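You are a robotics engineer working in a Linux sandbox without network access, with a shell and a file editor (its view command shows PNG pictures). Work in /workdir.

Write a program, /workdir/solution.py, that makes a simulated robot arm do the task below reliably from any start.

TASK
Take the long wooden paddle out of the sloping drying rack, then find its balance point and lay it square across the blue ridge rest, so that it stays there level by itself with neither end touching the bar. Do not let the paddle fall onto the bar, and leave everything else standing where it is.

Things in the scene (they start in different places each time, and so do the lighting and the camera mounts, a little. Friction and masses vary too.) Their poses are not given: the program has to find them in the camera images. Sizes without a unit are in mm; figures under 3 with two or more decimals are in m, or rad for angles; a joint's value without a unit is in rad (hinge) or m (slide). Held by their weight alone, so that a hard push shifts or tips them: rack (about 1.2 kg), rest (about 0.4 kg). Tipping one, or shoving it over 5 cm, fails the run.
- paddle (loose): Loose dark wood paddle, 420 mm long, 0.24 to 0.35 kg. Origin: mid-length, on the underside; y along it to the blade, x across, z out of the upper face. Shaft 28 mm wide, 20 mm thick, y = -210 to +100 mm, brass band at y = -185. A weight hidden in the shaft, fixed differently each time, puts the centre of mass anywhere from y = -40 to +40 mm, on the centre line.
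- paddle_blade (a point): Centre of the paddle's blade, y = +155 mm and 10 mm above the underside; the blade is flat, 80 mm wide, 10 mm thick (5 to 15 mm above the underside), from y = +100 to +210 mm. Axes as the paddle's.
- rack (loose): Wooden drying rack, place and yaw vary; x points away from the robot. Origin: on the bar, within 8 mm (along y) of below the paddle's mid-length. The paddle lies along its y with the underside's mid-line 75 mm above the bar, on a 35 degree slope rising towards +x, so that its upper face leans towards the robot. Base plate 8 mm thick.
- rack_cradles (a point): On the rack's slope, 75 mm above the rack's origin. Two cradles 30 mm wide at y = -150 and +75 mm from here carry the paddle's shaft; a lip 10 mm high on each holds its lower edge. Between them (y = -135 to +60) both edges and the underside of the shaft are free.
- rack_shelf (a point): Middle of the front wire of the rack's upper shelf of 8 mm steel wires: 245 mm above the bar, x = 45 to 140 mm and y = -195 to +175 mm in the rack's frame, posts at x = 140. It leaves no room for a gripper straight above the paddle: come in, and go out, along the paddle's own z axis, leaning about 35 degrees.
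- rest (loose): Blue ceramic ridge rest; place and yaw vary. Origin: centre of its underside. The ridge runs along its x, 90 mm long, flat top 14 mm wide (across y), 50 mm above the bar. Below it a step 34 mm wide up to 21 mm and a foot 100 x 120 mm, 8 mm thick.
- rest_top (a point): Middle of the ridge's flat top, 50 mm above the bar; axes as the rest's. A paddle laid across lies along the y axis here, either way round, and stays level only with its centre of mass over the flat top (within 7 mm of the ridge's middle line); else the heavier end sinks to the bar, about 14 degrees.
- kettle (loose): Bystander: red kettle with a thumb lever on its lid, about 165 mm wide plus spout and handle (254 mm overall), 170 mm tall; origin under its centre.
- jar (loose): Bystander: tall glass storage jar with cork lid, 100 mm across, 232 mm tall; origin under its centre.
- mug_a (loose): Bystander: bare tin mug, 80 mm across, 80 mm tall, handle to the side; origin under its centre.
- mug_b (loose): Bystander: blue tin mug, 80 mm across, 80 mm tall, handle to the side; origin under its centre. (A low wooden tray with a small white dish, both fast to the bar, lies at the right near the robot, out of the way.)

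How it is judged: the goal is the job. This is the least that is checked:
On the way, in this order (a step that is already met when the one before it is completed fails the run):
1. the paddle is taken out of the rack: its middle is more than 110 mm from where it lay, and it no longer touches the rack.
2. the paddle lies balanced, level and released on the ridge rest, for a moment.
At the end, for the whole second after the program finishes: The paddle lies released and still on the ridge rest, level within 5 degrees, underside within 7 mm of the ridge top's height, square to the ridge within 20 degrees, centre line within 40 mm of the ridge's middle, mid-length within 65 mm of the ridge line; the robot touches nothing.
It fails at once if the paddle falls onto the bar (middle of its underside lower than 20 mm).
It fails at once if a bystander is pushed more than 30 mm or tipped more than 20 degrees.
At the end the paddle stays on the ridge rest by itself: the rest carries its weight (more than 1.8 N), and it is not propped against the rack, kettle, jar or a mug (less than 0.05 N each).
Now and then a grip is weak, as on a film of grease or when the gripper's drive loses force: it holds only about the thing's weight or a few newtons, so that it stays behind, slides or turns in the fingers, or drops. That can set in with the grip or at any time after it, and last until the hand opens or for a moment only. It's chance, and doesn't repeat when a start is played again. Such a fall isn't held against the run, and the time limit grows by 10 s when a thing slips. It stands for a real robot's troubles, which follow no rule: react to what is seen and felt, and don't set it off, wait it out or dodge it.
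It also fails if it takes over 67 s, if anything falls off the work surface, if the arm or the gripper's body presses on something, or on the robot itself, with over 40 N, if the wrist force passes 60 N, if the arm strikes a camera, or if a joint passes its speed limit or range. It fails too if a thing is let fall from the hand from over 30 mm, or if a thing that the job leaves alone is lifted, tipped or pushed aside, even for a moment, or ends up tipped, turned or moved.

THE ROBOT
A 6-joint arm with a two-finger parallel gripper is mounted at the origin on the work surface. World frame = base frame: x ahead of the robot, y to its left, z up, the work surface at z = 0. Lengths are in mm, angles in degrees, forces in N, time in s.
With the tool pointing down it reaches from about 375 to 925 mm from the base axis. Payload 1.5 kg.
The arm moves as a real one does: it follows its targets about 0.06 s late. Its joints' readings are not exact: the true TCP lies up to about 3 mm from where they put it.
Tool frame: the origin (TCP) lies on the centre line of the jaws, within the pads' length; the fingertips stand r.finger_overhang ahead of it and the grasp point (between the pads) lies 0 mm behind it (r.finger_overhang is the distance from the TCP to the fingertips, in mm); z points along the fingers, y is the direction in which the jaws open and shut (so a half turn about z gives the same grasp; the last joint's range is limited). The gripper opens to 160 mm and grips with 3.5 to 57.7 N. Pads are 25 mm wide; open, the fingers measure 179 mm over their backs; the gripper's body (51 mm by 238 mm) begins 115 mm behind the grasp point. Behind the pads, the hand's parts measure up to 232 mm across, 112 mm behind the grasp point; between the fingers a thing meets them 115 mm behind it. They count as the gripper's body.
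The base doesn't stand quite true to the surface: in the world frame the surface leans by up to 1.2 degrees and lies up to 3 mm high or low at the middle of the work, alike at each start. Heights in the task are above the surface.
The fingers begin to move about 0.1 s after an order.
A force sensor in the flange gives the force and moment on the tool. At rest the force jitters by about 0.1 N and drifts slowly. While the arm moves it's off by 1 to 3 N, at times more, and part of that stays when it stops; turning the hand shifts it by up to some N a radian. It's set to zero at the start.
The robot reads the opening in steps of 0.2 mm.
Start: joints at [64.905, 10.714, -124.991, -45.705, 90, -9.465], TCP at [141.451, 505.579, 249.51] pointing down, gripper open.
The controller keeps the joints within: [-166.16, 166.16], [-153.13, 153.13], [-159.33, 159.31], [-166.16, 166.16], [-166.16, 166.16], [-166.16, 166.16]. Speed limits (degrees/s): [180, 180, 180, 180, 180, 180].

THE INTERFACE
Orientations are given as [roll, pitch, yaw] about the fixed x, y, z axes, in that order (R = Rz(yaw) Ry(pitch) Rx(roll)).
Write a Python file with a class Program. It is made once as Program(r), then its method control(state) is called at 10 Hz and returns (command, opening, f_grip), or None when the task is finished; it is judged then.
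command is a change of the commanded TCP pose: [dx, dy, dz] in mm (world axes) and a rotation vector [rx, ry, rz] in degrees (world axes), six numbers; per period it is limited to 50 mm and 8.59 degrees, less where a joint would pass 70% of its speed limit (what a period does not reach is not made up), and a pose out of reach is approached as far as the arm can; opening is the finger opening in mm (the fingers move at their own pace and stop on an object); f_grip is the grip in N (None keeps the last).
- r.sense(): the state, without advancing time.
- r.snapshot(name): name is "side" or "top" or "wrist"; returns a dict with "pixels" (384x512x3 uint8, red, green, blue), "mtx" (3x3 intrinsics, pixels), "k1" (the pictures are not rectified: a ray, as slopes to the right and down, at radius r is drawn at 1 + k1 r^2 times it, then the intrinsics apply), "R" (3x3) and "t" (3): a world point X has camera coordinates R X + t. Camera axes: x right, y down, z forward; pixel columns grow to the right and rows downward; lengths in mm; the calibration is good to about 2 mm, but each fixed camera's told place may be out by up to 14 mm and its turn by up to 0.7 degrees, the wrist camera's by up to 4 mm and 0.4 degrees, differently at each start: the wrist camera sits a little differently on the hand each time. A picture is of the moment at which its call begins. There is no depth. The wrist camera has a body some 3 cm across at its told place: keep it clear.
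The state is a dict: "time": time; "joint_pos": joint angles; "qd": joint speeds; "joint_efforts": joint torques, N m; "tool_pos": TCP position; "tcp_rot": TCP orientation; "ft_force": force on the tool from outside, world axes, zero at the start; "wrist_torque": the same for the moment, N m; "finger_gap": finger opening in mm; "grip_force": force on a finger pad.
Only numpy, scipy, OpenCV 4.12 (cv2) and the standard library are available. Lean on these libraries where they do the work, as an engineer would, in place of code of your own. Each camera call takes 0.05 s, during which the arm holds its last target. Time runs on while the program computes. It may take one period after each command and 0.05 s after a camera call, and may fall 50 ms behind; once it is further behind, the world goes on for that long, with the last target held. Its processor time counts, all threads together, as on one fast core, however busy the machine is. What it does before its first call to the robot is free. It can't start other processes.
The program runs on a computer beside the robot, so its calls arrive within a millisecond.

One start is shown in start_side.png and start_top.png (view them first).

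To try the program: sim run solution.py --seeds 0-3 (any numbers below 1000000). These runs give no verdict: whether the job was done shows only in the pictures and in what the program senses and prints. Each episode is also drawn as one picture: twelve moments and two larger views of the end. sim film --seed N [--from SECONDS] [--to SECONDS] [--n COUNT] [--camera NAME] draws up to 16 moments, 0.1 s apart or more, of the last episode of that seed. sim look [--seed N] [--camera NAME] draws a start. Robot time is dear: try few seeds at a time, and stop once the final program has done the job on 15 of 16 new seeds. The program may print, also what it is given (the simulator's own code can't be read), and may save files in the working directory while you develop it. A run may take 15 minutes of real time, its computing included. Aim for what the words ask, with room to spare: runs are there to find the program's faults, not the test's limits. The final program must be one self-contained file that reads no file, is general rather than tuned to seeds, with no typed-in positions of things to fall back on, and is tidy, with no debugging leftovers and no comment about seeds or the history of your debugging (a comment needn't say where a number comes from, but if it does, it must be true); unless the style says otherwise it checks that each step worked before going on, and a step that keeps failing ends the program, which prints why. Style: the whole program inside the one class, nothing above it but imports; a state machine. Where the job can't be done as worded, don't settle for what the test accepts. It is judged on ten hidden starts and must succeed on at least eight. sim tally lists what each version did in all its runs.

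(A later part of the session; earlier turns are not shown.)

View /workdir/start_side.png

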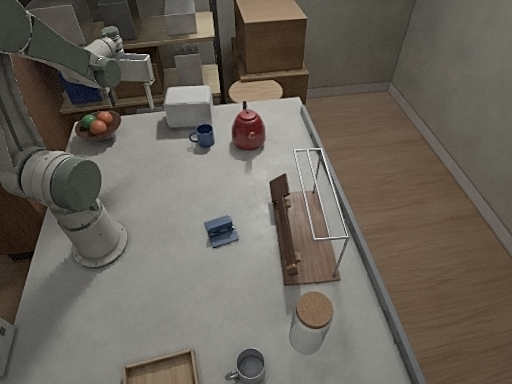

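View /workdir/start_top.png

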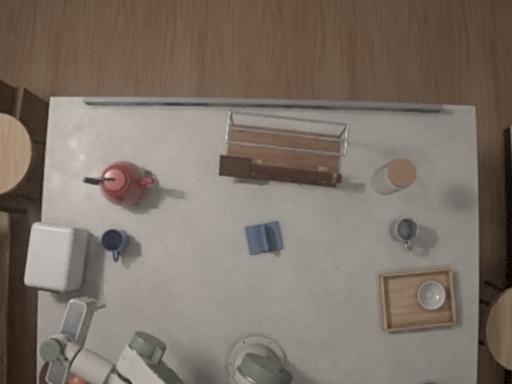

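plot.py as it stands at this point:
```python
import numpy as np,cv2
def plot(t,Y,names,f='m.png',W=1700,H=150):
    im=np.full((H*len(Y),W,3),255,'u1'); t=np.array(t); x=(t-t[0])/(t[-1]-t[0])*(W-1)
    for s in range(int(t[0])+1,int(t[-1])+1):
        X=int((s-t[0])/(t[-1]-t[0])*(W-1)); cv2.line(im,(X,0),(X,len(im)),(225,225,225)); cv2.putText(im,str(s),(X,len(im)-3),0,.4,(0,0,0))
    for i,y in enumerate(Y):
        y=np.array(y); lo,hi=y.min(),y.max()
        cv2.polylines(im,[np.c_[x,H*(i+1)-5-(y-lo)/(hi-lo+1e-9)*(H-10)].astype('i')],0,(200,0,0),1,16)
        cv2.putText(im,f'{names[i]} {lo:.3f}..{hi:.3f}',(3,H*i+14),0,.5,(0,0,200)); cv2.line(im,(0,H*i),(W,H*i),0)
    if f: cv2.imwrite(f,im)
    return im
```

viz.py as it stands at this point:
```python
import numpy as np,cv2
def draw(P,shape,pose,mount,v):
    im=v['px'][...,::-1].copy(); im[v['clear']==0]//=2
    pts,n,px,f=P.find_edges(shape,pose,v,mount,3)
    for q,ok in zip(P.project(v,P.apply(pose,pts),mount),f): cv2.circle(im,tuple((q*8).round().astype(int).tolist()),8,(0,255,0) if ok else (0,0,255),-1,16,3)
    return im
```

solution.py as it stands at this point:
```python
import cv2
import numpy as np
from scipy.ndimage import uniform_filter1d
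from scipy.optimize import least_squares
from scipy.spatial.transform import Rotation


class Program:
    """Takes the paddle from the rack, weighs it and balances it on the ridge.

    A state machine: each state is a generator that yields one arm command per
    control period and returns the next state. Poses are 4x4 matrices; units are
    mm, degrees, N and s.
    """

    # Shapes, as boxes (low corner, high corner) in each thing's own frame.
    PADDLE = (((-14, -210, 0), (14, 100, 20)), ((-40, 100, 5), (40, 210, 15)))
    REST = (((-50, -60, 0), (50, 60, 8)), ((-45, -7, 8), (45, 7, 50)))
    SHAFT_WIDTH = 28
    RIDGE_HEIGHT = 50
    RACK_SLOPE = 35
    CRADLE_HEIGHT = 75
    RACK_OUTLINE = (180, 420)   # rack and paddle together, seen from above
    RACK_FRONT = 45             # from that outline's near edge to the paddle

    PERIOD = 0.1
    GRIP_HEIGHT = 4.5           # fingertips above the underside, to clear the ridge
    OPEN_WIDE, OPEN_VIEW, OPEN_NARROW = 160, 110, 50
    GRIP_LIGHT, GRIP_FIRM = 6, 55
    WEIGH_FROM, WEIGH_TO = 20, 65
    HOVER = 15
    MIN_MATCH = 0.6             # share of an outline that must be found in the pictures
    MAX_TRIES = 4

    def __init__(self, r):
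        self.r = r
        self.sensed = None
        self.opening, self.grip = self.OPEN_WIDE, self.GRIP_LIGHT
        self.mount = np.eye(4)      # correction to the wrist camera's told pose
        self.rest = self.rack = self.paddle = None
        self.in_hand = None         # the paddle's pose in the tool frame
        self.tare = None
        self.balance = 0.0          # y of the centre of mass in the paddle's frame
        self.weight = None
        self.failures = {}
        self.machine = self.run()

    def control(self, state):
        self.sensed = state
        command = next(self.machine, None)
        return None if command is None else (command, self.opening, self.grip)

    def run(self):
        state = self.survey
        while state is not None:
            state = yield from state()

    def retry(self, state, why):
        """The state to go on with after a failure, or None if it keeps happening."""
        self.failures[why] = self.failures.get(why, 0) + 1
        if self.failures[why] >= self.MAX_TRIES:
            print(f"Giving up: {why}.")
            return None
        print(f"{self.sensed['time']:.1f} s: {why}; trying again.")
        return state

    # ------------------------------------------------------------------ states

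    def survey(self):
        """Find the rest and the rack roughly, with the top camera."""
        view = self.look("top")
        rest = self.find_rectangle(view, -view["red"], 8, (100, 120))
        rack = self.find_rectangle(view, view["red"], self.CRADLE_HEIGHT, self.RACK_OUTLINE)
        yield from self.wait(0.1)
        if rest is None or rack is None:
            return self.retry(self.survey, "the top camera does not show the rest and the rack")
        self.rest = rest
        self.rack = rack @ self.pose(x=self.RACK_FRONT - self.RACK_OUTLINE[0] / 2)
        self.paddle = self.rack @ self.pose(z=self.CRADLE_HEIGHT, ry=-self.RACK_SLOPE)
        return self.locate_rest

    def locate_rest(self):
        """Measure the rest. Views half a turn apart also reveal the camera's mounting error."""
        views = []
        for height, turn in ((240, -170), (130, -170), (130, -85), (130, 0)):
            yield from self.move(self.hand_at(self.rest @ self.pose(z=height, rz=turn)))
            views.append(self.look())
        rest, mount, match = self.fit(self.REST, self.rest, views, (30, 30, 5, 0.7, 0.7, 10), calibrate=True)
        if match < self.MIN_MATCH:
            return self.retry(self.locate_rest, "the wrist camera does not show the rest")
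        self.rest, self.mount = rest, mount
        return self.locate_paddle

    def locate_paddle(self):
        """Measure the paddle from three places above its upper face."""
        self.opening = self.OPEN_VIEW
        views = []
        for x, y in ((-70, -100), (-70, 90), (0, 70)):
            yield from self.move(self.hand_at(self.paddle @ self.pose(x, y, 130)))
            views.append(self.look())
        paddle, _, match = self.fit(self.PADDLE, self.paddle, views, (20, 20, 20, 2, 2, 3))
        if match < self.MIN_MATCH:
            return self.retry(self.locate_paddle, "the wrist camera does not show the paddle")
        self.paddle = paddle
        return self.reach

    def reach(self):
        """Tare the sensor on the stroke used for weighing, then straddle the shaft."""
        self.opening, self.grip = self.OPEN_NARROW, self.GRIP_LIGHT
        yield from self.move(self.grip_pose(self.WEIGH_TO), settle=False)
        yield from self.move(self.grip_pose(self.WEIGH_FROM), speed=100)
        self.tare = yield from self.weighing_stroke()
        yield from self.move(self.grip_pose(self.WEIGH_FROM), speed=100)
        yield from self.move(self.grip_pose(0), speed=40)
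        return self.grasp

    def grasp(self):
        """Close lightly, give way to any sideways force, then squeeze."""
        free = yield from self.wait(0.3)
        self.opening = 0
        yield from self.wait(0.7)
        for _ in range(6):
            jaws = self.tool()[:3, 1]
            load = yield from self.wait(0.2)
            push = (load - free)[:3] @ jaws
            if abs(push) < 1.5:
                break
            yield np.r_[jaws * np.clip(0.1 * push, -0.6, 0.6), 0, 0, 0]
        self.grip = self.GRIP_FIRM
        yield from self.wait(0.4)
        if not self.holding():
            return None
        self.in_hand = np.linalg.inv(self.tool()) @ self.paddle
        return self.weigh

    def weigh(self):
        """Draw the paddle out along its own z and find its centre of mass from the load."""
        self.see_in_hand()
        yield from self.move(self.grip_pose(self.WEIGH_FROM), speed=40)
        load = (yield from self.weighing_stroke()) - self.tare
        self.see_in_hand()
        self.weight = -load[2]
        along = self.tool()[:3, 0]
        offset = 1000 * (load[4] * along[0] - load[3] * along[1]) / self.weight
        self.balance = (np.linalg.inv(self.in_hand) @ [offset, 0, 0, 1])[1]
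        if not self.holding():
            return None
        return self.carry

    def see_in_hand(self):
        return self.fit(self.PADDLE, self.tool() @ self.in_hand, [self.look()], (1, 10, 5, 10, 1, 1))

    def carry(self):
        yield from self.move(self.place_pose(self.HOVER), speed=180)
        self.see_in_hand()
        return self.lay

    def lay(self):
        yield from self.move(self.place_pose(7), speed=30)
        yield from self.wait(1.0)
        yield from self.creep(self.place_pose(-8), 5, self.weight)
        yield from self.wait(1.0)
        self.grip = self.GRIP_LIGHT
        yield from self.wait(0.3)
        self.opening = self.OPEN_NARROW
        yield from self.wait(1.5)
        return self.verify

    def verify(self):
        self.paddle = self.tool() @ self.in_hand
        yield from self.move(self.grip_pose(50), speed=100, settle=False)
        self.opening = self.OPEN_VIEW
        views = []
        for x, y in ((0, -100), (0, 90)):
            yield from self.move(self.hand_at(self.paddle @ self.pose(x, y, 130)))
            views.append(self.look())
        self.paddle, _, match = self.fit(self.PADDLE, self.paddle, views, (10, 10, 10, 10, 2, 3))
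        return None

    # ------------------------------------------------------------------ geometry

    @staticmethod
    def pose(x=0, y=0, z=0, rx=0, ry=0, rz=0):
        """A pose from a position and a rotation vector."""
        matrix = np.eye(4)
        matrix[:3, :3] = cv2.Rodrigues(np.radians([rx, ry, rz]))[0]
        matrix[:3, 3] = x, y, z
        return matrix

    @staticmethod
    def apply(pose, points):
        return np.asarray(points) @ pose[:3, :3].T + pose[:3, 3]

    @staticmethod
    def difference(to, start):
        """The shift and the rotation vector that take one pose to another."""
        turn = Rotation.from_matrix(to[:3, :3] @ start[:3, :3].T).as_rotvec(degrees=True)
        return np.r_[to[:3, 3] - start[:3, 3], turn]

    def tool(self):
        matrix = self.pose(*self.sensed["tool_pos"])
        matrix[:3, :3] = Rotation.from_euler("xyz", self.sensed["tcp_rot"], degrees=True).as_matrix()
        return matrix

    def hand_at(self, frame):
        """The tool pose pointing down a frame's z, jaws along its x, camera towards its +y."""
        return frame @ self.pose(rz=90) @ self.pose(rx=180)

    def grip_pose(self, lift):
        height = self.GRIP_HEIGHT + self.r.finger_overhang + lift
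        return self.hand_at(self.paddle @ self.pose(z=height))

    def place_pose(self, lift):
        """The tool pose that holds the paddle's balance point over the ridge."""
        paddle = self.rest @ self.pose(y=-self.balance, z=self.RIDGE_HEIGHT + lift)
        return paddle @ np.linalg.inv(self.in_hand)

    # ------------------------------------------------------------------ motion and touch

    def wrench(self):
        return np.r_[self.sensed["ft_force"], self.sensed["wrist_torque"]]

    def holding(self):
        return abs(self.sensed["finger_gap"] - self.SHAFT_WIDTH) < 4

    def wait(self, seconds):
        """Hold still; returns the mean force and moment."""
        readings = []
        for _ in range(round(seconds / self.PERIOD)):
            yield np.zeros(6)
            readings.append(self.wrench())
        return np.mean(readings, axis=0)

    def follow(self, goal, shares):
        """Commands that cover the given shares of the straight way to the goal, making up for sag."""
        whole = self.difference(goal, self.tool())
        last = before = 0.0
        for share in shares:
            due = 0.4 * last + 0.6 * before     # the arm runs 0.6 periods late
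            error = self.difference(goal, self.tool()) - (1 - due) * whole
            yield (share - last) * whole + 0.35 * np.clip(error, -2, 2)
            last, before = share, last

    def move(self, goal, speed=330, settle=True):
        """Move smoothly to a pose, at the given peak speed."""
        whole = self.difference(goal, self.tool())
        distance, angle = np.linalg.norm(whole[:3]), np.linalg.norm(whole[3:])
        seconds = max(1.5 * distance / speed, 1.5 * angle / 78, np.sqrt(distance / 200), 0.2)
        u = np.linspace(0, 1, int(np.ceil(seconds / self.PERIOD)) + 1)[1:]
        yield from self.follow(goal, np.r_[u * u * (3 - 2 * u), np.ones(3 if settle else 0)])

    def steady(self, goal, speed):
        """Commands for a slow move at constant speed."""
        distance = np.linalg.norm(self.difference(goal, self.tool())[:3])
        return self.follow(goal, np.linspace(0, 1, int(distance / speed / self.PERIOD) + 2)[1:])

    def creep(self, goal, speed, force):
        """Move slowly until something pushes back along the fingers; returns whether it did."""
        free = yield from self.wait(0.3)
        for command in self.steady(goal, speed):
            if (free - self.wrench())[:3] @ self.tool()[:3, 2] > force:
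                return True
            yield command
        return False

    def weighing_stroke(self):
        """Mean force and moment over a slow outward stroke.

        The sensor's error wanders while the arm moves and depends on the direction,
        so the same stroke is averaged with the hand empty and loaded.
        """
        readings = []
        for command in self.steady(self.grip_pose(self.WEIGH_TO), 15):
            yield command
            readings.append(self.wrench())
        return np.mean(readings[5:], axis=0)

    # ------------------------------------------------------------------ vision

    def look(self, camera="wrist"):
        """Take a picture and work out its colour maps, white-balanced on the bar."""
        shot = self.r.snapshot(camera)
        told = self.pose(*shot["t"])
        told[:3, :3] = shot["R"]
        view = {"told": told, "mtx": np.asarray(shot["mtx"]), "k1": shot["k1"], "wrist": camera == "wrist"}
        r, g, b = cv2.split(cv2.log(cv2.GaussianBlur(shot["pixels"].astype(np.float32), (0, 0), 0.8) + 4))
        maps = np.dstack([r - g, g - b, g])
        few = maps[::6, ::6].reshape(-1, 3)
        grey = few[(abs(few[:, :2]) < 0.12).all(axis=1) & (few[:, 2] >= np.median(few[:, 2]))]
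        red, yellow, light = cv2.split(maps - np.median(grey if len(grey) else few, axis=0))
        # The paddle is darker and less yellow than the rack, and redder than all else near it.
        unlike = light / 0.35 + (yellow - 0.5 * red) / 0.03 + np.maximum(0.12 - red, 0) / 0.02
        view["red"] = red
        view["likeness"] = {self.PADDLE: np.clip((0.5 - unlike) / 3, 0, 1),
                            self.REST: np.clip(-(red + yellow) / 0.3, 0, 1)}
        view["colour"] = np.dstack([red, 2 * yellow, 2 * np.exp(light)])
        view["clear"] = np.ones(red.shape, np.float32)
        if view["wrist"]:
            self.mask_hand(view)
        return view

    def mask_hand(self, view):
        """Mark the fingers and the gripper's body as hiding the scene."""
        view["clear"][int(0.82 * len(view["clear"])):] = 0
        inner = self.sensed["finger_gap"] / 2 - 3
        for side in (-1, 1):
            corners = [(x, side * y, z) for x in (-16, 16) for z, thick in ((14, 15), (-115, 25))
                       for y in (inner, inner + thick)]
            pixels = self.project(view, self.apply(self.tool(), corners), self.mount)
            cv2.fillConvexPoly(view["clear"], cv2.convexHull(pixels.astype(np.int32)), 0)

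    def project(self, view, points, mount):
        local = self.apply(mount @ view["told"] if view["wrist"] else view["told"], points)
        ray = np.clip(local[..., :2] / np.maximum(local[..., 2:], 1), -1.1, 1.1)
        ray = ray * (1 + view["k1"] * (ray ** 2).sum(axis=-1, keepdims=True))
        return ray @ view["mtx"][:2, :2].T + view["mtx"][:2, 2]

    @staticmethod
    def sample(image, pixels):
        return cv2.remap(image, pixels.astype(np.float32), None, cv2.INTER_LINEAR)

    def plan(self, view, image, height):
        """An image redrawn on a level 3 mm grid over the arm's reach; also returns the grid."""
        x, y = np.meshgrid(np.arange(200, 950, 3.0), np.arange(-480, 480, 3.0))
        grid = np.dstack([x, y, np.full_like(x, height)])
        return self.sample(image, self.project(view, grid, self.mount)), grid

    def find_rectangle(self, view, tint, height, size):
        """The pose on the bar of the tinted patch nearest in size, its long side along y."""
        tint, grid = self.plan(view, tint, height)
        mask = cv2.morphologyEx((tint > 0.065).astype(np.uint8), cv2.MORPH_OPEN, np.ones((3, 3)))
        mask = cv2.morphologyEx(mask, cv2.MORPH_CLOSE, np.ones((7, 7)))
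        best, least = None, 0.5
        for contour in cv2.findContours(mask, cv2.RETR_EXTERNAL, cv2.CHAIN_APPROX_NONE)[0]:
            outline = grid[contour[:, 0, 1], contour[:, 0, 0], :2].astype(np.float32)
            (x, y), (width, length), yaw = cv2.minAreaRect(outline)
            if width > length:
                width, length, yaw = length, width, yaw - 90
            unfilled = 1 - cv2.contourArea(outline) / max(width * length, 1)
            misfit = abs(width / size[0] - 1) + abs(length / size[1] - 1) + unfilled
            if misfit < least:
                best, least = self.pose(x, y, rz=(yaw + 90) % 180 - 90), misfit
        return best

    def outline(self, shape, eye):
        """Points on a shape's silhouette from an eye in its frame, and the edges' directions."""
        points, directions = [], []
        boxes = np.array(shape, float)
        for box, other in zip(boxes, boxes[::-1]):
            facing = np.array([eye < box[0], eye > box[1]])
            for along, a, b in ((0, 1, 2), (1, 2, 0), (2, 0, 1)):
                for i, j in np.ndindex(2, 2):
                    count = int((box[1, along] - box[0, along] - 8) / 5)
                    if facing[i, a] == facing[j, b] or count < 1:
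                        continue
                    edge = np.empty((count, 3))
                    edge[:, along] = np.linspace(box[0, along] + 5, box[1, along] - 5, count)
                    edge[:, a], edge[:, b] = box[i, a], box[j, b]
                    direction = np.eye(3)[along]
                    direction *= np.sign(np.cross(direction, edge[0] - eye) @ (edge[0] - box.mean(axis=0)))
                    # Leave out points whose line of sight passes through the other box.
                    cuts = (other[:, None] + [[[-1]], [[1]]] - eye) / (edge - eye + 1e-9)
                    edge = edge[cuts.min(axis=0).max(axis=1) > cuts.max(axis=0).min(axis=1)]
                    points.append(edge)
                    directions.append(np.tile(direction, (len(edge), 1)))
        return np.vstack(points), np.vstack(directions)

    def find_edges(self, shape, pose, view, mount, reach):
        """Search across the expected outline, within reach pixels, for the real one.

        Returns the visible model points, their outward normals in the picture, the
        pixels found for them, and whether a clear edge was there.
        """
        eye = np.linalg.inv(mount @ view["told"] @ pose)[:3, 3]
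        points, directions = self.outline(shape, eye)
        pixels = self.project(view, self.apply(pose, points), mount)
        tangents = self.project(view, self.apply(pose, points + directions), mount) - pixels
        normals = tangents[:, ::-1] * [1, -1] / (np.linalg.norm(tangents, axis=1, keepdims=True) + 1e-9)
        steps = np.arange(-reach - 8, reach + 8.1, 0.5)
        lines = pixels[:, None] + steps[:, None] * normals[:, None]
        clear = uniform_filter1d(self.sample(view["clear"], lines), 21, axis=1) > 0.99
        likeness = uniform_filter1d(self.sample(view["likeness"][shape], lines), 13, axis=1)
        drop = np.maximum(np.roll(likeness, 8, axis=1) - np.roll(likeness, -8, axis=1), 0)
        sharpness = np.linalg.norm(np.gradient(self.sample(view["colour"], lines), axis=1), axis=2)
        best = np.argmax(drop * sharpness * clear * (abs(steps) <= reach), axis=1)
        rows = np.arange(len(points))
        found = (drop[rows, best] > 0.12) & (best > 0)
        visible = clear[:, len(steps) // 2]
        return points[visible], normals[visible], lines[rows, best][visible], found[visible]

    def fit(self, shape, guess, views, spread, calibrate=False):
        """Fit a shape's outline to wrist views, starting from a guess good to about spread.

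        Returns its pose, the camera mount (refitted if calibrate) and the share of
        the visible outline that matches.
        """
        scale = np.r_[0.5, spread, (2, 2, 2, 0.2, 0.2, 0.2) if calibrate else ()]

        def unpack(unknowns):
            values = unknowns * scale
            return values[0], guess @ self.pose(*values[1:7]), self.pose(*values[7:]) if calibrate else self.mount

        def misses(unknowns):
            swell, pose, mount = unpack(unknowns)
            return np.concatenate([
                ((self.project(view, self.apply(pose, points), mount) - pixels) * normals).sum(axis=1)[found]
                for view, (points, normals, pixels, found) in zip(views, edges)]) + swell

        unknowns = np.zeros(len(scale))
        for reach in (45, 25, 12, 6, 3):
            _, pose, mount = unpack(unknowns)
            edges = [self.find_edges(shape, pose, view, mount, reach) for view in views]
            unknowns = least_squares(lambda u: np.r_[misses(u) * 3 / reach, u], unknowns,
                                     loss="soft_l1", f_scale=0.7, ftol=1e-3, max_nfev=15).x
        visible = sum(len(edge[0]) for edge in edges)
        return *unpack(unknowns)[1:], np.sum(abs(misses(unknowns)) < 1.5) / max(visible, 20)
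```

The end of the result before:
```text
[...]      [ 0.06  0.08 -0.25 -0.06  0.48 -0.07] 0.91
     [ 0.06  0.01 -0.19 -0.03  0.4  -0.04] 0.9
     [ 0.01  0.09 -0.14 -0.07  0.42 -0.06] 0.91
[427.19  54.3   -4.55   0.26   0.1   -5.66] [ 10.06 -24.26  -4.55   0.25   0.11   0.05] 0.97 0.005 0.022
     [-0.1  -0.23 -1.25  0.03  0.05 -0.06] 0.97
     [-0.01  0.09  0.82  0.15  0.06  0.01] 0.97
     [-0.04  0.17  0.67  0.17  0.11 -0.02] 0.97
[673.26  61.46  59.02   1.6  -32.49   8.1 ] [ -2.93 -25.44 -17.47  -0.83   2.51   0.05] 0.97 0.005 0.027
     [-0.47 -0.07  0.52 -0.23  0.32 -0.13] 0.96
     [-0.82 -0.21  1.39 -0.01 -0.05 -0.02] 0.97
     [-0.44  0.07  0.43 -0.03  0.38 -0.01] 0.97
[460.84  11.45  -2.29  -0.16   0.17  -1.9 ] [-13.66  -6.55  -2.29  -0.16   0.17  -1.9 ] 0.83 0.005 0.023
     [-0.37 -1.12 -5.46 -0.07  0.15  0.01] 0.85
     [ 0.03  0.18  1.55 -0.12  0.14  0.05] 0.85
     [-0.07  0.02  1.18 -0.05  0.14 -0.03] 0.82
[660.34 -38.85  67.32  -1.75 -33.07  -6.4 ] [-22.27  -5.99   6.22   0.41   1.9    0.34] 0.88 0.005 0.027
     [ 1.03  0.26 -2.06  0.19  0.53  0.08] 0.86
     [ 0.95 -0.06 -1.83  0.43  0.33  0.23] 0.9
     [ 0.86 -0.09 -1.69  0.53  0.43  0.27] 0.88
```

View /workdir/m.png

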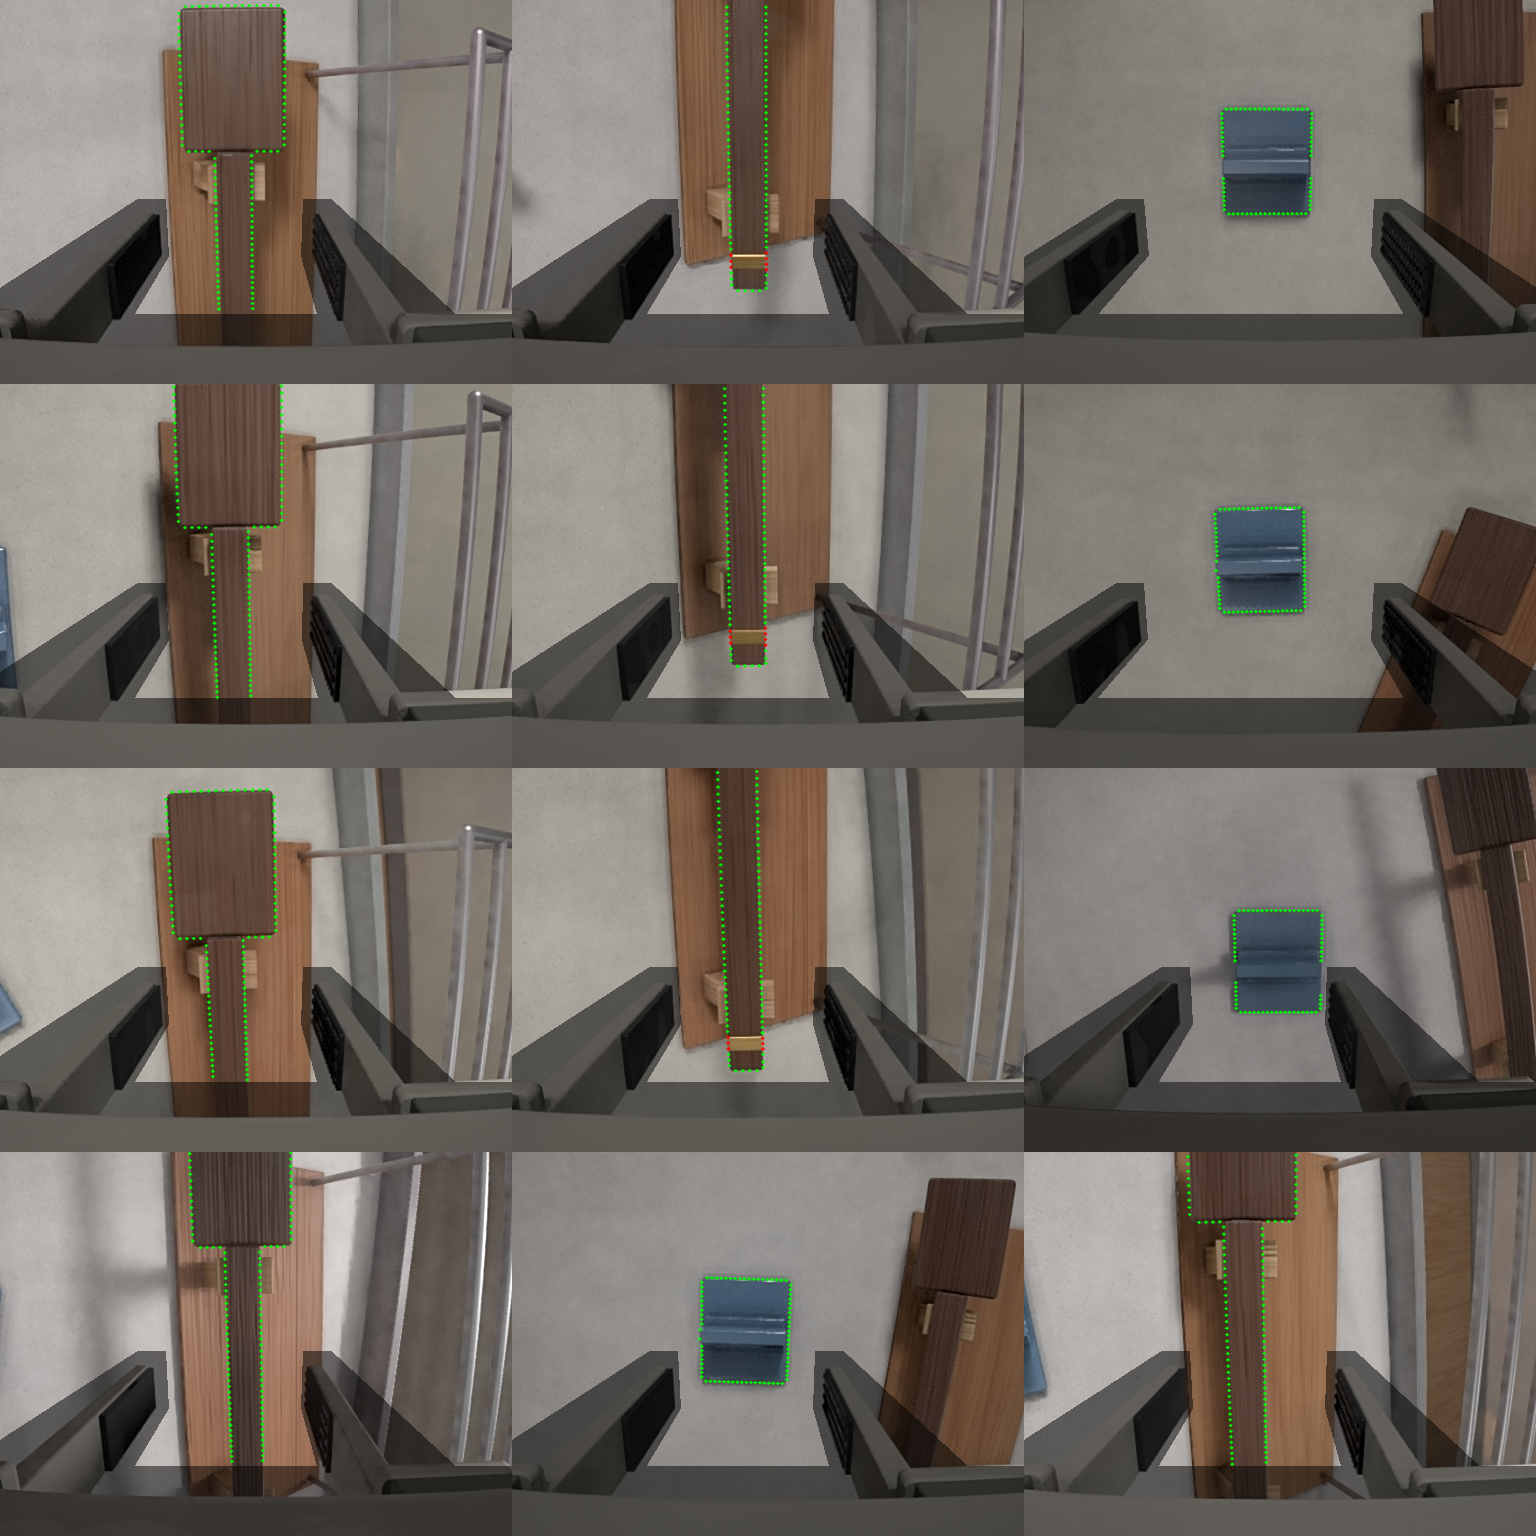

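```bash
cd /workdir; sed -i 's/((240, -170), (130, -170), (130, -85), (130, 0))/((240, -110), (130, -175), (130, 0))/' solution.py
cat > dbg_tail.py <<'E'

import pickle
np.set_printoptions(precision=2,suppress=True,linewidth=170)
Base=Program
class Prox:
    def __init__(s,r): s.r=r; s.finger_overhang=r.finger_overhang
    def sense(s): return s.r.sense()
    def snapshot(s,n): s.last=s.r.snapshot(n); return s.last
class Program(Base):
    def __init__(s,r):
        super().__init__(Prox(r)); s.log=[]; s.fits=[]; s.name=None; s.prev=''
    def control(s,st):
        o=super().control(st); g=s.machine; tag=[]
        while g is not None and hasattr(g,'gi_yieldfrom'): tag.append(g.__name__); g=g.gi_yieldfrom
        s.log.append(dict(st,tag='/'.join(tag[1:3])))
        if tag[1:2]!=s.prev:
            s.prev=tag[1:2]; print(f"[{st['time']:.1f}]",*s.prev,f"gap {st['finger_gap']:.1f} g {st['grip_force']:.0f} bal {s.balance:.1f} W {s.weight or 0:.2f}")
        if o is None or (st['time']>66 and len(s.log)%40==0): pickle.dump((s.log,s.fits),open(f'd/r_{SEED}.pkl','wb'))
        return o
    def look(s,c='wrist'):
        v=super().look(c); v['raw']=(s.r.last,s.sensed); return v
    def fit(s,shape,guess,views,*a,**k):
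        T,m,q=super().fit(shape,guess,views,*a,**k)
        s.fits.append((shape,guess,[v['raw'] for v in views],a,k,T,m,q))
        if shape==s.REST: print('   rest',s.difference(T,np.eye(4)),'mount',s.difference(m,np.eye(4)),round(q,2))
        else: print('   paddle d',s.difference(np.linalg.inv(guess)@T,np.eye(4)),'vs rest',s.difference(np.linalg.inv(s.rest)@T,np.eye(4)),round(q,2))
        return T,m,q
E
cat > go.sh <<'E'
for s in "$@"; do (cat solution.py; echo "SEED=$s"; cat dbg_tail.py $EXTRA) > dbg_$s.py; sim run dbg_$s.py --seeds $s > d/out_$s.txt 2>&1; cat d/out_$s.txt; rm dbg_$s.py; done
E
time bash go.sh 0 1 2
```

```text
seed 0: ran (37.9 s)
  peaks (forces smoothed over 0.04 s; joint_speed as a share of its limit): {'wrist_N': 6.39, 'joint_speed': 0.6}
  printed:
    [0.0] survey gap 159.9 g 0 bal 0.0 W 0.00
    [0.1] locate_rest gap 159.9 g 0 bal 0.0 W 0.00
       rest [471.17  70.66  -4.9   -1.31   0.52  12.64] mount [ 1.12  3.24  0.88  0.03 -0.13 -0.04] 0.9
    [8.3] locate_paddle gap 159.9 g 0 bal 0.0 W 0.00
       paddle d [-13.87  -0.59   4.8    0.4   -1.4    1.31] vs rest [ 177.39 -152.62   74.64   -5.58  -36.36  -19.92] 0.91
    [12.1] reach gap 110.0 g 0 bal 0.0 W 0.00
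    [18.9] grasp gap 49.9 g 0 bal 0.0 W 0.00
       paddle d [ 0.39  1.39 -3.43  0.19  0.66  0.34] vs rest [ 180.09 -152.1    72.14   -5.39  -35.71  -19.55] 0.98
    [21.1] weigh gap 27.7 g 55 bal 0.0 W 0.00
       paddle d [-0.05  2.39 -8.59  2.39  0.99  0.15] vs rest [ 146.93 -139.91  119.19   -3.16  -35.74  -19.06] 1.0
    [25.4] carry gap 27.7 g 55 bal 4.2 W 3.03
       paddle d [-0.24  2.14 -3.46 -0.66  1.66  0.12] vs rest [ 0.58 -3.12 60.97 -0.73  1.64  0.03] 1.0
    [27.4] lay gap 27.7 g 55 bal 4.2 W 3.03
    [33.3] verify gap 49.9 g 0 bal 4.2 W 3.03
       paddle d [ 1.35  0.54 -4.87  1.61  0.05 -0.11] vs rest [ 0.44 -4.08 47.05  1.56  0.21 -0.14] 0.94
    [36.5] gap 110.0 g 0 bal 4.2 W 3.03
seed 0 drawn, picture: /workdir/pics/film_7_0.png
1 run
seed 1: ran (38.6 s)
  peaks (forces smoothed over 0.04 s; joint_speed as a share of its limit): {'wrist_N': 6.0, 'joint_speed': 0.62}
  printed:
    [0.0] survey gap 159.9 g 0 bal 0.0 W 0.00
    [0.1] locate_rest gap 159.9 g 0 bal 0.0 W 0.00
       rest [430.45  56.96  -1.53  -0.19   0.46  -5.1 ] mount [-1.93  1.79  0.48 -0.04 -0.14 -0.01] 0.83
    [8.2] locate_paddle gap 159.9 g 0 bal 0.0 W 0.00
       paddle d [  1.81 -23.42  -9.8   -0.55  -2.36   0.15] vs rest [239.91  27.65  71.53   4.01 -37.72  13.08] 0.82
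    [11.8] reach gap 110.0 g 0 bal 0.0 W 0.00
    [18.9] grasp gap 49.9 g 0 bal 0.0 W 0.00
       paddle d [-0.97  1.87 -5.01  0.82  0.76 -0.01] vs rest [241.73  29.97  66.97   4.71 -36.87  13.35] 1.0
    [20.8] weigh gap 28.0 g 55 bal 0.0 W 0.00
       paddle d [-0.91  1.49 -2.54 -0.29  1.17 -0.06] vs rest [202.07  20.59 119.41   3.62 -36.57  12.97] 1.0
    [25.0] carry gap 28.0 g 54 bal 2.0 W 2.73
       paddle d [-0.36  1.54  2.12 -2.54  2.92  0.35] vs rest [-0.02 -0.63 66.12 -2.56  2.96  0.36] 0.89
    [27.1] lay gap 28.0 g 54 bal 2.0 W 2.73
    [34.0] verify gap 49.9 g 0 bal 2.0 W 2.73
       paddle d [ 0.38 -0.31 -1.85 -0.09 -0.44 -0.22] vs rest [-0.25 -2.   45.03 -0.08 -0.35 -0.18] 0.92
    [37.2] gap 110.0 g 0 bal 2.0 W 2.73
seed 1 drawn, picture: /workdir/pics/film_8_1.png
1 run
seed 2: ran (26.15 s)
  peaks (forces smoothed over 0.04 s; joint_speed as a share of its limit): {'wrist_N': 4.15, 'joint_speed': 0.7}
  printed:
    [0.0] survey gap 159.9 g 0 bal 0.0 W 0.00
    [0.1] locate_rest gap 159.9 g 0 bal 0.0 W 0.00
       rest [458.79  14.78  -5.45  -0.85   1.73  -2.25] mount [0.19 3.81 0.9  0.08 0.18 0.02] 0.94
    [8.6] locate_paddle gap 159.9 g 0 bal 0.0 W 0.00
       paddle d [-22.14  -3.7   12.61  -1.44  -1.66   0.48] vs rest [197.73 -44.35  83.35  -2.16 -38.24  -4.94] 0.84
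    [12.1] reach gap 110.0 g 0 bal 0.0 W 0.00
    [18.9] grasp gap 49.9 g 0 bal 0.0 W 0.00
       paddle d [ 0.03  1.56 -0.45 -2.25  0.15  0.27] vs rest [198.18 -42.82  83.01  -4.41 -37.98  -5.43] 1.0
    [20.6] weigh gap 28.0 g 7 bal 0.0 W 0.00
       paddle d [ -4.23  17.33 -63.18 -26.17   8.97   0.22] vs rest [195.45 -26.46  81.17 -26.75 -27.51 -13.43] 0.73
    [24.8] gap 0.5 g 0 bal 17.6 W -0.10
seed 2 drawn, picture: /workdir/pics/film_9_2.png
1 run

real	0m56.501s
user	0m0.109s
sys	0m0.024s
```

View /workdir/pics/film_7_0.png

```bash
cd /workdir; cat > pl.py <<'E'
import pickle,sys,numpy as np
from plot import plot
log,_=pickle.load(open(f'd/r_{sys.argv[1]}.pkl','rb')); log=[l for l in log if float(sys.argv[2])<l['time']<float(sys.argv[3])]
W=np.array([np.r_[l['ft_force'],l['wrist_torque'],l['tool_pos'],l['finger_gap'],l['grip_force']] for l in log])
plot([l['time'] for l in log],W.T,'fx fy fz tx ty tz x y z gap grip'.split(),'pl.png',H=120)
E
python3 pl.py 0 13 34
cat > sh.py <<'E'
import pickle,sys,numpy as np,cv2
from solution import Program
from viz import draw
class R:
    finger_overhang=11
    def snapshot(s,n): return s.c
r=R(); P=Program(r)
def V(raw):
    r.c,P.sensed=raw; v=P.look(); v['px']=r.c['pixels']; return v
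if __name__=='__main__':
    o=[]
    for a in sys.argv[1:]:
        s,ids=a.split(':'); _,F=pickle.load(open(f'd/r_{s}.pkl','rb'))
        for i in ids.split(','):
            sh,g,raws,_,_,T,m,q=F[int(i)]; P.mount=m
            o+=[draw(P,sh,T,m,V(x)) for x in raws]
    while len(o)%3: o.append(0*o[0])
    cv2.imwrite('m.png',np.vstack([np.hstack(o[i:i+3]) for i in range(0,len(o),3)]))
E
python3 sh.py 1:0,1,2,3,4 2:0,1
```

View /workdir/pl.png

View /workdir/m.png

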